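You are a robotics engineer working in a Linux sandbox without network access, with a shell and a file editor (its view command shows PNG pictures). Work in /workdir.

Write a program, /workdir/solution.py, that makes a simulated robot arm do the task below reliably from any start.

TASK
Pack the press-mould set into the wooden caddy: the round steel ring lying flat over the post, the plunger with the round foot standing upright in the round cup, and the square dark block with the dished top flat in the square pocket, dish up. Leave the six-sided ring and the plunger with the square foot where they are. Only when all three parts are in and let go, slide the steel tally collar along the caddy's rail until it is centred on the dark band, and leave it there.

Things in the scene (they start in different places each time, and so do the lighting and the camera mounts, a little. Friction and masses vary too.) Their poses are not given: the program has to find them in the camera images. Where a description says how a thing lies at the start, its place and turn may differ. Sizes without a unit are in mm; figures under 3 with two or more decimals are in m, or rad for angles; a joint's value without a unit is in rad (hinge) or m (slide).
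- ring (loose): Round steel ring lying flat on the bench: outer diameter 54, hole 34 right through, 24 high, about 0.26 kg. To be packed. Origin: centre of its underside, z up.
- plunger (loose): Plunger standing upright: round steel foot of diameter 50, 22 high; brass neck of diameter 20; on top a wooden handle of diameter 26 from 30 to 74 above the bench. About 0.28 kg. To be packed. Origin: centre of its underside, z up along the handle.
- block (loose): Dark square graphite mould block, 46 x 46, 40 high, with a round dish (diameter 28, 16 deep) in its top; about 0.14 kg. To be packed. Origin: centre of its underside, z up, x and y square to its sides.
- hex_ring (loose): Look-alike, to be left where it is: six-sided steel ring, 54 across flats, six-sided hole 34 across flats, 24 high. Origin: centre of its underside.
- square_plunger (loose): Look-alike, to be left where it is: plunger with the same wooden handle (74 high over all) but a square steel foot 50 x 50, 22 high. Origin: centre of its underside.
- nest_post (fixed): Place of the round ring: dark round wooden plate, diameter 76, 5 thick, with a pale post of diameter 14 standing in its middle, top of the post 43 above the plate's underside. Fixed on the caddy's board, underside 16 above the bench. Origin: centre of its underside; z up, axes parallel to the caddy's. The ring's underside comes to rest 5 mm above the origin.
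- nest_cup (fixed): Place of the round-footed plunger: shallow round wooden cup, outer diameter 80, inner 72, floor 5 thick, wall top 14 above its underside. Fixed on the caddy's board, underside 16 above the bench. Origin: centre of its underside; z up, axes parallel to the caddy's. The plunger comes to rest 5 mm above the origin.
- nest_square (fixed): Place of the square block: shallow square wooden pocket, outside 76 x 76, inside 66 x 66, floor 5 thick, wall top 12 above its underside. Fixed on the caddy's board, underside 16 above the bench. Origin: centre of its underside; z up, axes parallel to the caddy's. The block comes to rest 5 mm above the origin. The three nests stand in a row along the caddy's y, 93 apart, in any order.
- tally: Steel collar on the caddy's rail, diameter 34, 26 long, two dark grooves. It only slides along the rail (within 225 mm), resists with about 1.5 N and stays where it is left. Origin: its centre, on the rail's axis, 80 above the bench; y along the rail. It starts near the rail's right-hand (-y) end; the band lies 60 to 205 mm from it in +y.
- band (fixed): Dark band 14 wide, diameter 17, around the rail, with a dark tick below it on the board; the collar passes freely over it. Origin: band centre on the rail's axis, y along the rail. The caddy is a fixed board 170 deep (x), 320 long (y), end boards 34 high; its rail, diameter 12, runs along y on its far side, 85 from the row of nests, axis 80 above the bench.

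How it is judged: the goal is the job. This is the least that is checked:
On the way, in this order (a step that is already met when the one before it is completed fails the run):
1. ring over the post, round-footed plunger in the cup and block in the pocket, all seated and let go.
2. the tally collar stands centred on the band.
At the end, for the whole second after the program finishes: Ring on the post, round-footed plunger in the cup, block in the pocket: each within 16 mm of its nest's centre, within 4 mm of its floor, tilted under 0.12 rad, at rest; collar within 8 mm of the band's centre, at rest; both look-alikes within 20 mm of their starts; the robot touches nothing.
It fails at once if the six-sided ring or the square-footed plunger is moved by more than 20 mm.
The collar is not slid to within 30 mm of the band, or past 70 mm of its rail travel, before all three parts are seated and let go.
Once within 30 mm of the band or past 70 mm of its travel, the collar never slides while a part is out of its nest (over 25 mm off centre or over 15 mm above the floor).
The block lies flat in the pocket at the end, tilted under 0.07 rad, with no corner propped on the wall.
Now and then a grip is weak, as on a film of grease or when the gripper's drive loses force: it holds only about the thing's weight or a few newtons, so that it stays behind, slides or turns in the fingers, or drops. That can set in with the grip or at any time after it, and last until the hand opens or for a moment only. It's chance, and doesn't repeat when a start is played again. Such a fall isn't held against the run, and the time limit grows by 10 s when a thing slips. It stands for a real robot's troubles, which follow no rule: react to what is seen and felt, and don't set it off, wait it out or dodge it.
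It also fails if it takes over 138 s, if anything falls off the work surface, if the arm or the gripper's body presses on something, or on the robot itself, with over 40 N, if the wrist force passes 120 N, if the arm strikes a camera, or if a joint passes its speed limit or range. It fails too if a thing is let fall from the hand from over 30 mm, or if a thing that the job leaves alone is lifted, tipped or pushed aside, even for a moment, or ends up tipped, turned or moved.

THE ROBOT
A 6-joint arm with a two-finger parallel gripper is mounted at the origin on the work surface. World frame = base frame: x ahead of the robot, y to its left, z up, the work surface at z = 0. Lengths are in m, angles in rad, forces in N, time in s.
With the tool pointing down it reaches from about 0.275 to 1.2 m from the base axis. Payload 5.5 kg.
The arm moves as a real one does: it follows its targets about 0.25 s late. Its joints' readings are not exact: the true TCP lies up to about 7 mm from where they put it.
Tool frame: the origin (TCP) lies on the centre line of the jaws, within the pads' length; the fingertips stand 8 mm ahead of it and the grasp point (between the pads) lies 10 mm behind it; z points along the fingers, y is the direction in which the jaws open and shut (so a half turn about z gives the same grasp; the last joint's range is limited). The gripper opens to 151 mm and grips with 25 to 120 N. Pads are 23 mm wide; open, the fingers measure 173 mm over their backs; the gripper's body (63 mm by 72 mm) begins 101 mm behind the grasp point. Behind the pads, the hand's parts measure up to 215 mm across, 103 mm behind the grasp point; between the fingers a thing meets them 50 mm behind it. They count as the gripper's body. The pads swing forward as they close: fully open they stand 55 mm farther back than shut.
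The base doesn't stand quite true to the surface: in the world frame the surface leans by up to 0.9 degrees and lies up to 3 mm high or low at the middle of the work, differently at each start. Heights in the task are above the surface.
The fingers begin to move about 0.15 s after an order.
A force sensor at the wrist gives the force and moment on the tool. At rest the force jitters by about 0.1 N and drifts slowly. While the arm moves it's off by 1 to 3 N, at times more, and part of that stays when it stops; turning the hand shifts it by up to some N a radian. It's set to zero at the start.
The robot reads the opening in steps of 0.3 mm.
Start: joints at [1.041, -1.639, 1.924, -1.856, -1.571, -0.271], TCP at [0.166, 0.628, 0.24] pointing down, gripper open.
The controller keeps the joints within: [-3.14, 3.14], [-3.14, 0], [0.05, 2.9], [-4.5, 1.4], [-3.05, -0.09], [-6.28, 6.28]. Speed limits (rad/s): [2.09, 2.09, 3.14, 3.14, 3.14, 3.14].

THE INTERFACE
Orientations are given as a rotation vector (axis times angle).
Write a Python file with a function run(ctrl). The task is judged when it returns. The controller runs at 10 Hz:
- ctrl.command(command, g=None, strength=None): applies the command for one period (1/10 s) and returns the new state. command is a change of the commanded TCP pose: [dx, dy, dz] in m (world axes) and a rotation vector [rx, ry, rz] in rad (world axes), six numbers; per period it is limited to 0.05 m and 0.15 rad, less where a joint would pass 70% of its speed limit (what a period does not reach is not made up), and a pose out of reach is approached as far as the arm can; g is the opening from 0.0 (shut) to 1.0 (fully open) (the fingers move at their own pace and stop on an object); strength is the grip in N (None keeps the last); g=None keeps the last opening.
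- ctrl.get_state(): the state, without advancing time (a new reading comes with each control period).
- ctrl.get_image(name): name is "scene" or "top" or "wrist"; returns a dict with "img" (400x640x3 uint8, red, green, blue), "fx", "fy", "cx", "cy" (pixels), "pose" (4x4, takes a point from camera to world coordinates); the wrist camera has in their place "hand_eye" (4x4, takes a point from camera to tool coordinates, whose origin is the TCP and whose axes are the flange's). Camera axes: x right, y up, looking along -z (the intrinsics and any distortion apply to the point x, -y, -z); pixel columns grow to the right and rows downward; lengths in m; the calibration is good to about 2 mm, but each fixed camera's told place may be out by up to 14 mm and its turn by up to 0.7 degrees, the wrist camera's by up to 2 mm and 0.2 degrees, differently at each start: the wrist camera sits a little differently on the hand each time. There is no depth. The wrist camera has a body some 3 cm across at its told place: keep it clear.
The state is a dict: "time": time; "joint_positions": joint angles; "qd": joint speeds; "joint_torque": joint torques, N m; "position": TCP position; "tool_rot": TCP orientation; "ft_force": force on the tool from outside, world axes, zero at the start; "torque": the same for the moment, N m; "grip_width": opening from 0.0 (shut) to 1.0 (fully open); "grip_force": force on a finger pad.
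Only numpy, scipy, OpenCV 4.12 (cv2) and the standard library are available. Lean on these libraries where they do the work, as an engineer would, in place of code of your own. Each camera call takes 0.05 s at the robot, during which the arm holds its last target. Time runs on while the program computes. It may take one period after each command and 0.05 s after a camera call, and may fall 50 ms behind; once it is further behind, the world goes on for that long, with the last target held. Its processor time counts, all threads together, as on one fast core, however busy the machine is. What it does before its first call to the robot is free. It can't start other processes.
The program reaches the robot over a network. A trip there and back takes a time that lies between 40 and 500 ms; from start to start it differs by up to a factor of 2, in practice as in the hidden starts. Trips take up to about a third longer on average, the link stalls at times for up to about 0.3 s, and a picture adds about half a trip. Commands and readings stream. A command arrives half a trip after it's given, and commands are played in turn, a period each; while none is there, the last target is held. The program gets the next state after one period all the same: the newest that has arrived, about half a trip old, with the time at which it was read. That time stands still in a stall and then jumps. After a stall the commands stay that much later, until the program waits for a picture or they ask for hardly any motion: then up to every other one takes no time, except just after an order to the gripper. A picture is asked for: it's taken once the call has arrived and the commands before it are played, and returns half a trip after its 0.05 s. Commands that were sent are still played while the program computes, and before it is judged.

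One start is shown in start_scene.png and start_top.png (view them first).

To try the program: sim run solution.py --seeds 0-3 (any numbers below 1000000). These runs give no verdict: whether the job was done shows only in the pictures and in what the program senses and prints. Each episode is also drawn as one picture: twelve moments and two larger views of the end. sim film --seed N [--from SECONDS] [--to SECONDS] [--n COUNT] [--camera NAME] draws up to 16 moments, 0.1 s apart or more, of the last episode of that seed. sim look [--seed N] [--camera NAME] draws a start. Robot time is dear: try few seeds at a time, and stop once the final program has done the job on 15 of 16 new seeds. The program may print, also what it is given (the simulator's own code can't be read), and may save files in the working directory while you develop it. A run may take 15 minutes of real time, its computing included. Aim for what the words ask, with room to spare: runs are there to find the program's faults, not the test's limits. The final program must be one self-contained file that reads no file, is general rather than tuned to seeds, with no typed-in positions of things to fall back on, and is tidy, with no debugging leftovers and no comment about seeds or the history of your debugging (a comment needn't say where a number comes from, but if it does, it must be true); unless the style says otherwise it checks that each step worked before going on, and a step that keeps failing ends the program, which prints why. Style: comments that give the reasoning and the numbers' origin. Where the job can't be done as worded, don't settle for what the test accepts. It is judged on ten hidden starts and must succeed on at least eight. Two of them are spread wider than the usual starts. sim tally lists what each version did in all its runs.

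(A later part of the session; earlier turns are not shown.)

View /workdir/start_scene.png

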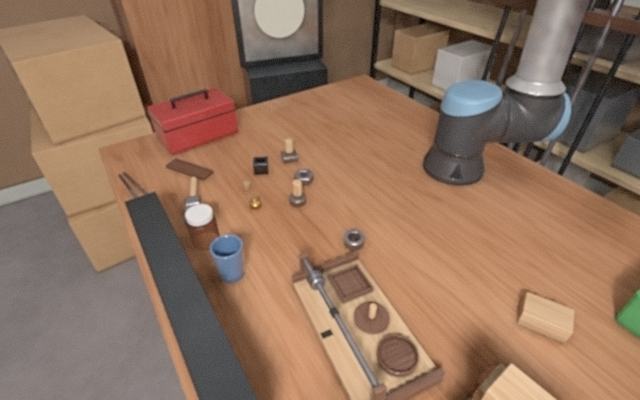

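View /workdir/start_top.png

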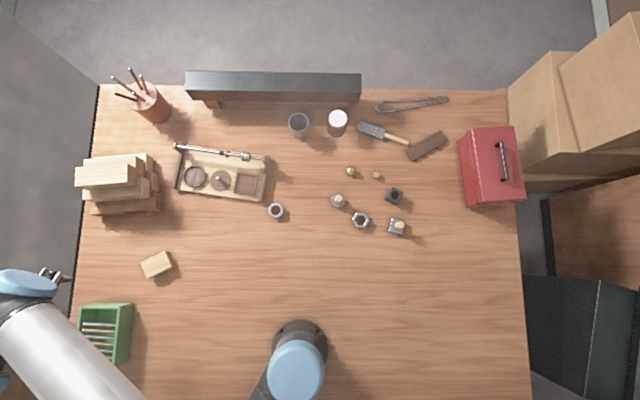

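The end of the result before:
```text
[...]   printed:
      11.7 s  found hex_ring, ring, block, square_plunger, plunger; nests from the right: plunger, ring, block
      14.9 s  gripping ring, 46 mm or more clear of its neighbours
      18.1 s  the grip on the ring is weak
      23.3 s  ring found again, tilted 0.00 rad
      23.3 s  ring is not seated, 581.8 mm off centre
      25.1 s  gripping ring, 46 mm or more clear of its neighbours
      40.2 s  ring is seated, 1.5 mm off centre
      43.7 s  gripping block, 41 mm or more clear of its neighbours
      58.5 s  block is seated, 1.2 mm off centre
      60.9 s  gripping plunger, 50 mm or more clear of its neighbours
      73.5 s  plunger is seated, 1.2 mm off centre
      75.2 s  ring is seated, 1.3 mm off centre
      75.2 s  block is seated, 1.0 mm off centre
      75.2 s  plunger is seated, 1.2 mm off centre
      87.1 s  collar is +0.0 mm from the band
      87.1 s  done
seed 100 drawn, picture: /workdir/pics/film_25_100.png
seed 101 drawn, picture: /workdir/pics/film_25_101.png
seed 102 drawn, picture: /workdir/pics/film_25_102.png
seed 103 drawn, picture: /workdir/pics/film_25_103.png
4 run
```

```bash
cd /workdir; sim film --seed 100 --camera top --n 2; python3 - <<'E'
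import pickle,numpy as np,glob,cv2,os
for k in (20,21,22,24,25,26,30):
    sh,log=pickle.load(open(f'data/r{k}.pkl','rb'))
    r=[]
    for i,(c,g,s) in enumerate(log):
        if g==0:
            j=next((j for j in range(i,min(i+12,len(log))) if log[j][0][2]>1e-4),None)
            if j: r.append(round(min(x[2]['grip_force'] for x in log[j:j+3]),1))
    print(k,r)
f=max(glob.glob('pics/*'),key=os.path.getmtime); print(f,cv2.imread(f).shape)
E
sim run solution.py --seeds 104-109 > dev/f2.txt; grep -v "is seated\|gripping\|drawn\|printed\|  found" dev/f2.txt; grep -o "gripping.*" dev/f2.txt | sort -t, -k2 -n | head -4
```

```text
picture: /workdir/pics/part_0_100.png
20 [31.0, 32.1, 31.5, 0.0, 31.5, 29.8]
21 [31.4, 31.6, 0.0, 31.5, 29.9, 0.0]
22 [30.4, 31.8, 29.8, 0.0]
24 [31.8, 31.3, 30.9, 29.7, 29.9, 29.8, 29.6]
25 [18.5, 31.3, 29.3, 31.5, 30.6, 29.8, 29.9]
26 [30.2, 30.5, 32.2, 30.7, 29.7, 29.8, 29.8]
30 [31.1, 31.5, 29.8]
pics/part_0_100.png (450, 1200, 3)
seed 104: ran (77.26 s, 0.63 s of it while the program computed)
  peaks (forces smoothed over 0.04 s; joint_speed as a share of its limit): {'wrist_N': 31.12, 'joint_speed': 0.39}
      75.9 s  collar is +0.5 mm from the band
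      75.9 s  done
seed 105: ran (76.2 s, 0.74 s of it while the program computed)
  peaks (forces smoothed over 0.04 s; joint_speed as a share of its limit): {'wrist_N': 24.93, 'joint_speed': 0.39}
      74.8 s  collar is -0.5 mm from the band
      74.8 s  done
seed 106: ran (79.18 s, 0.67 s of it while the program computed)
  peaks (forces smoothed over 0.04 s; joint_speed as a share of its limit): {'wrist_N': 19.9, 'joint_speed': 0.37}
      77.8 s  collar is +0.0 mm from the band
      77.8 s  done
seed 107: ran (78.71 s, 0.78 s of it while the program computed)
  peaks (forces smoothed over 0.04 s; joint_speed as a share of its limit): {'wrist_N': 23.95, 'joint_speed': 0.48}
      77.3 s  collar is +0.5 mm from the band
      77.3 s  done
seed 108: ran (78.38 s, 0.58 s of it while the program computed)
  peaks (forces smoothed over 0.04 s; joint_speed as a share of its limit): {'wrist_N': 25.02, 'joint_speed': 0.41}
      77.0 s  collar is +1.0 mm from the band
      77.0 s  done
seed 109: ran (76.63 s, 0.6 s of it while the program computed)
  peaks (forces smoothed over 0.04 s; joint_speed as a share of its limit): {'wrist_N': 29.87, 'joint_speed': 0.49}
      75.3 s  collar is +1.5 mm from the band
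      75.3 s  done
6 run
gripping block, 7 mm or more clear of its neighbours
gripping ring, 18 mm or more clear of its neighbours
gripping ring, 31 mm or more clear of its neighbours
gripping ring, 32 mm or more clear of its neighbours
```

```bash
cd /workdir; sim run solution.py --seeds 110-115 > dev/f3.txt; grep -v "is seated\|gripping\|drawn\|printed\|  found" dev/f3.txt; grep -o "gripping.*" dev/f3.txt | sort -t, -k2 -n | head -3; cat dev/f[123].txt | grep -o "is seated, [0-9.]*" | sort -k3 -n | tail -2
for s in $(seq 100 115); do sim film --seed $s --camera top --n 2; done > dev/films.txt
python3 - <<'E'
import cv2,numpy as np,glob
A=[];B=[]
for s,l in zip(range(100,116),open('dev/films.txt')):
    im=cv2.imread(l.split()[-1]); a,b=im[:,:600],im[:,600:]
    g=lambda x:cv2.cvtColor(x,cv2.COLOR_BGR2GRAY)
    # start in red, end in cyan: anything unmoved is grey
    o=np.dstack([g(b),g(b),g(a)])[90:310,130:600]
    o=cv2.resize(o,None,fx=1.36,fy=1.36,interpolation=cv2.INTER_CUBIC); cv2.putText(o,str(s),(5,22),0,.8,(0,255,255),2); A.append(o)
    w=cv2.imread(sorted(glob.glob(f'pics/film_*_{s}.png'))[-1])[675+50:675+300,:600].copy(); cv2.putText(w,str(s),(5,22),0,.8,(0,255,255),2); B.append(w)
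for n,L in (('m1.png',A),('m2.png',B)):
    L+=[L[0]*0]*2; cv2.imwrite(n,np.vstack([np.hstack(L[r:r+3]) for r in range(0,18,3)]))
E
```

View /workdir/m1.png

View /workdir/m2.png

```text
seed 110: ran (85.52 s, 0.96 s of it while the program computed)
  peaks (forces smoothed over 0.04 s; joint_speed as a share of its limit): {'wrist_N': 25.83, 'joint_speed': 0.38}
      52.5 s  plunger slipped out of the hand
      56.1 s  plunger found again, tilted 0.00 rad
      56.1 s  plunger is not seated, 353.2 mm off centre
      84.2 s  collar is +0.5 mm from the band
      84.2 s  done
seed 111: ran (73.3 s, 0.68 s of it while the program computed)
  peaks (forces smoothed over 0.04 s; joint_speed as a share of its limit): {'wrist_N': 27.1, 'joint_speed': 0.39}
      71.9 s  collar is +0.0 mm from the band
      71.9 s  done
seed 112: ran (76.23 s, 0.82 s of it while the program computed)
  peaks (forces smoothed over 0.04 s; joint_speed as a share of its limit): {'wrist_N': 21.38, 'joint_speed': 0.52}
      74.9 s  collar is +0.5 mm from the band
      74.9 s  done
seed 113: ran (76.94 s, 0.63 s of it while the program computed)
  peaks (forces smoothed over 0.04 s; joint_speed as a share of its limit): {'wrist_N': 53.32, 'joint_speed': 0.39}
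      75.6 s  collar is +2.5 mm from the band
      75.6 s  done
seed 114: ran (80.05 s, 0.69 s of it while the program computed)
  peaks (forces smoothed over 0.04 s; joint_speed as a share of its limit): {'wrist_N': 28.94, 'joint_speed': 0.44}
      78.7 s  collar is +1.0 mm from the band
      78.7 s  done
seed 115: ran (74.5 s, 0.64 s of it while the program computed)
  peaks (forces smoothed over 0.04 s; joint_speed as a share of its limit): {'wrist_N': 23.28, 'joint_speed': 0.39}
      73.1 s  collar is -0.5 mm from the band
      73.1 s  done
6 run
gripping ring, 28 mm or more clear of its neighbours
gripping ring, 31 mm or more clear of its neighbours
gripping plunger, 34 mm or more clear of its neighbours
is seated, 3.3
is seated, 3.5
```

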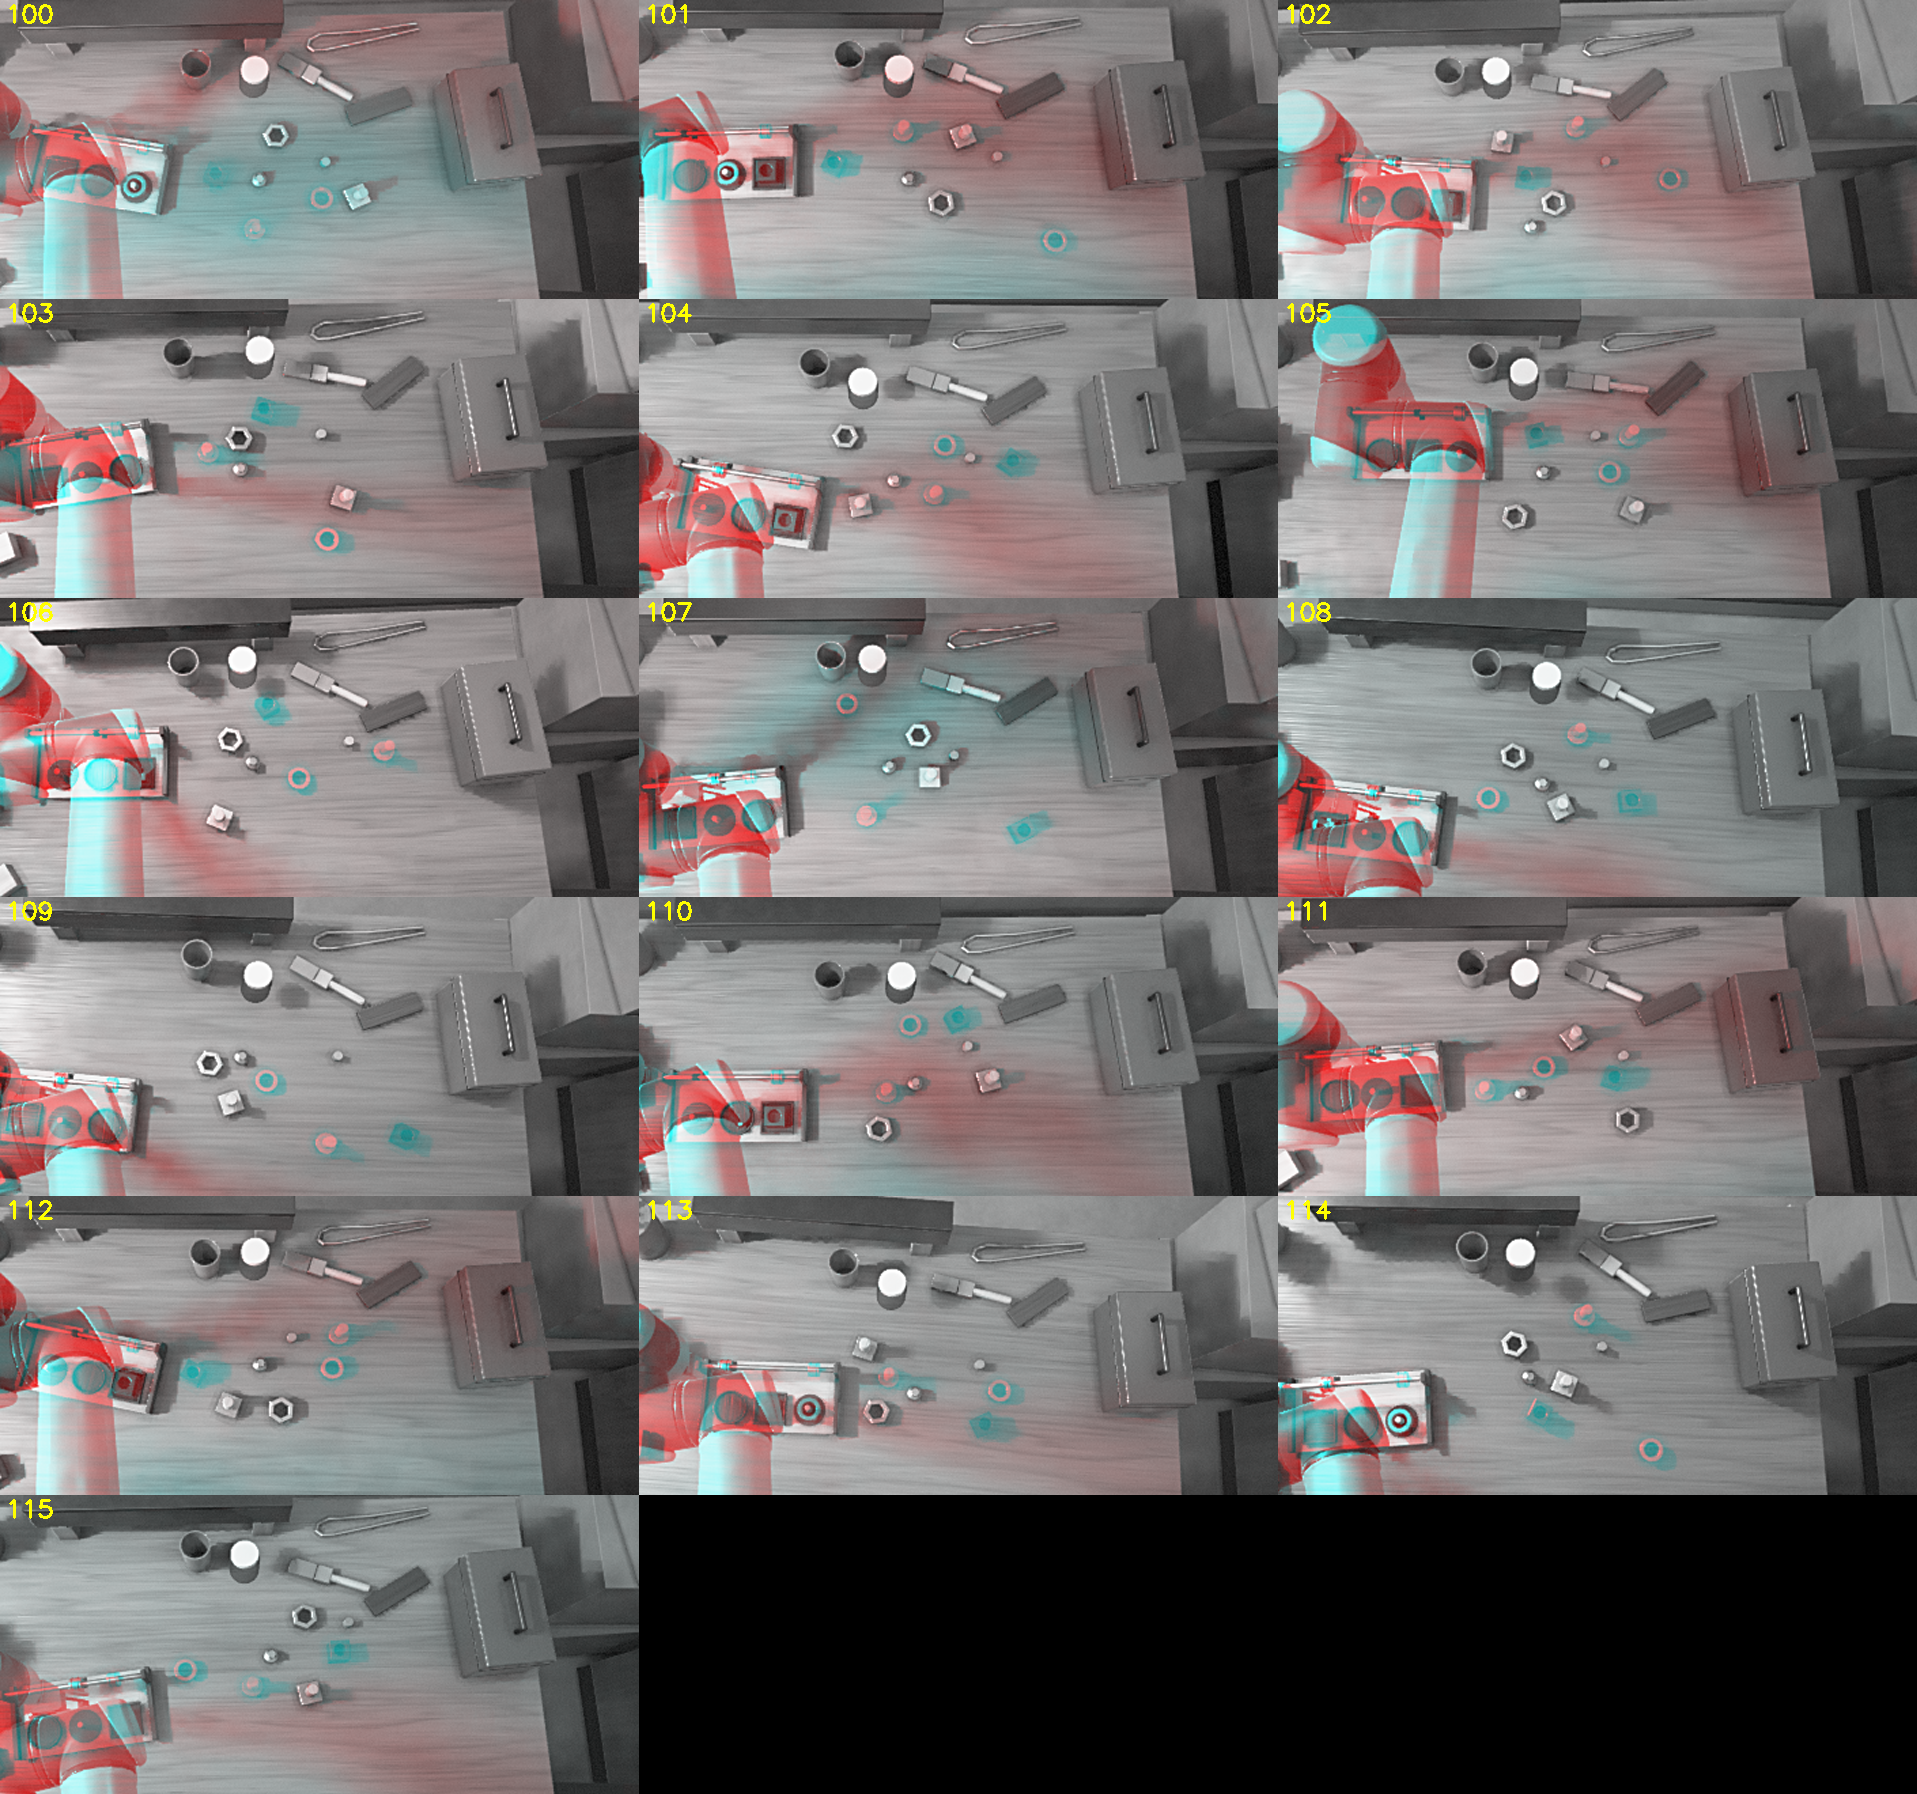

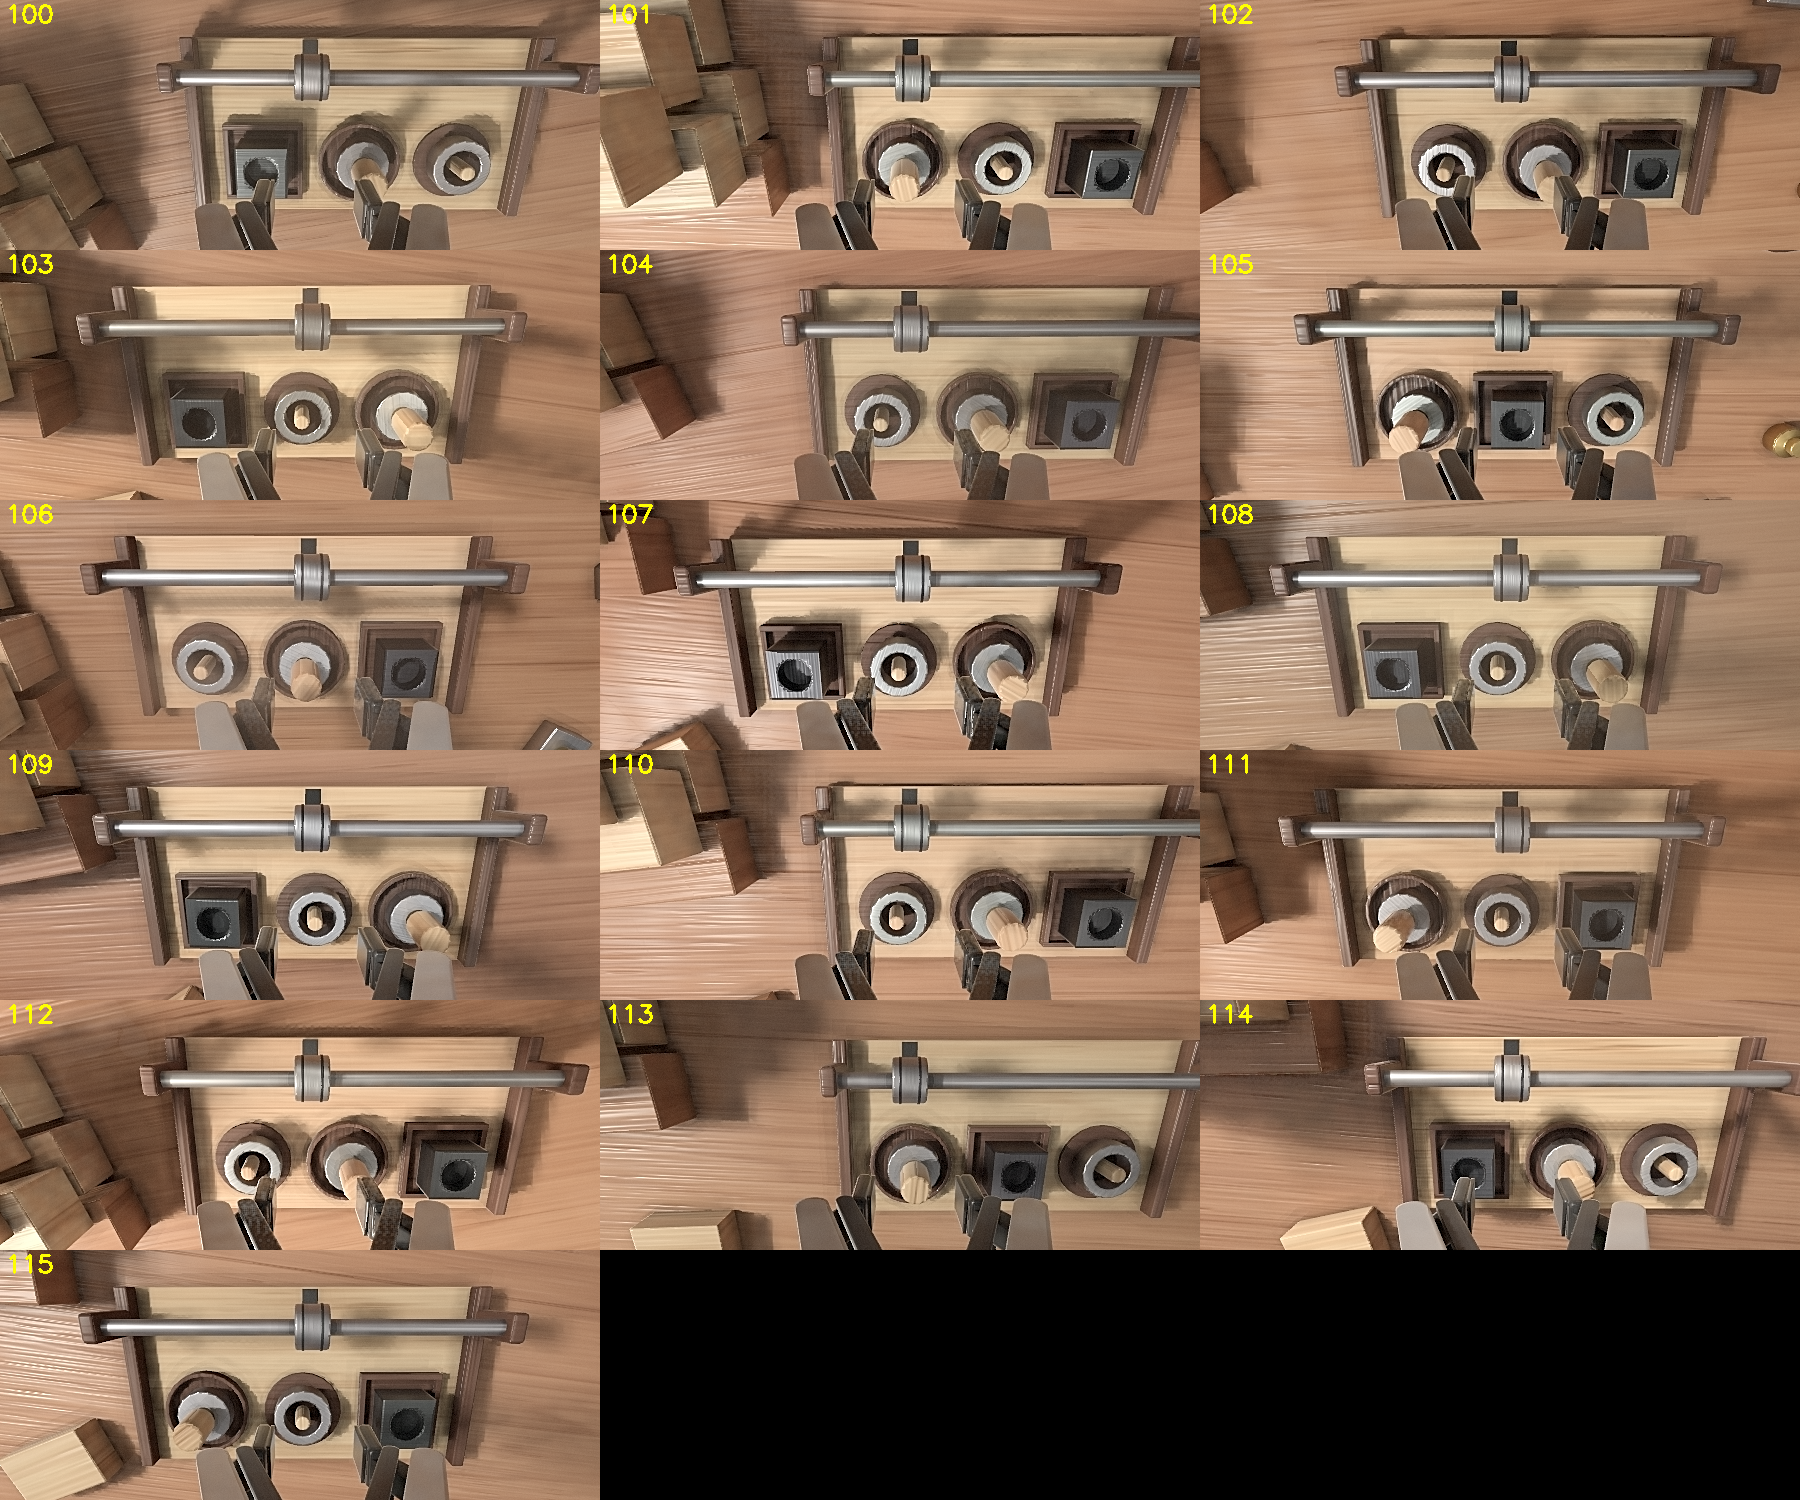

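```bash
cd /workdir; md5sum solution.py; sim tally; grep -A14 "^seed 113: ran" dev/f3.txt; grep -n -i "seed\|open(\|pickle\|debug" solution.py; rm -f m1.png m2.png; rm -rf __pycache__
```

```text
f056c9a0cdd17f4ac822bdae35a2a2ce  solution.py
version 1, dev/probe1.py: 1 runs, on seeds 0; peak wrist force 1 N, highest fall 0 mm, largest shift of a thing to be left alone 0 mm
version 2, dev/probe2.py: 6 runs, on seeds 1-6; peak wrist force 2 N, highest fall 0 mm, largest shift of a thing to be left alone 0 mm
version 3, dev/wrapped.py: 1 runs, on seeds 0; peak wrist force 35 N, highest fall 0 mm, largest shift of a thing to be left alone 0 mm
version 4, dev/wrapped.py: 5 runs, on seeds 4-8; peak wrist force 63 N, highest fall 14 mm, largest shift of a thing to be left alone 0 mm
version 5, dev/wrapped.py: 4 runs, on seeds 20-23; peak wrist force 22 N, highest fall 51 mm, largest shift of a thing to be left alone 0 mm
version 6, dev/wrapped.py: 3 runs, on seeds 24-26; peak wrist force 27 N, highest fall 8 mm, largest shift of a thing to be left alone 0 mm
version 7, dev/wrapped.py: 1 runs, on seeds 30; peak wrist force 25 N, highest fall 0 mm, largest shift of a thing to be left alone 0 mm
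version 8, solution.py as it stands: 16 runs, on seeds 100-115; peak wrist force 53 N, highest fall 0 mm, largest shift of a thing to be left alone 0 mm
seed 113: ran (76.94 s, 0.63 s of it while the program computed)
  peaks (forces smoothed over 0.04 s; joint_speed as a share of its limit): {'wrist_N': 53.32, 'joint_speed': 0.39}
  printed:
      11.7 s  found block, ring, hex_ring, square_plunger, plunger; nests from the right: ring, block, plunger
      14.5 s  gripping ring, 40 mm or more clear of its neighbours
      28.5 s  ring is seated, 0.9 mm off centre
      30.9 s  gripping block, 50 mm or more clear of its neighbours
      44.4 s  block is seated, 1.0 mm off centre
      46.5 s  gripping plunger, 34 mm or more clear of its neighbours
      61.7 s  plunger is seated, 1.0 mm off centre
      63.2 s  ring is seated, 1.0 mm off centre
      63.2 s  block is seated, 1.3 mm off centre
      63.2 s  plunger is seated, 2.0 mm off centre
      75.6 s  collar is +2.5 mm from the band
      75.6 s  done
```

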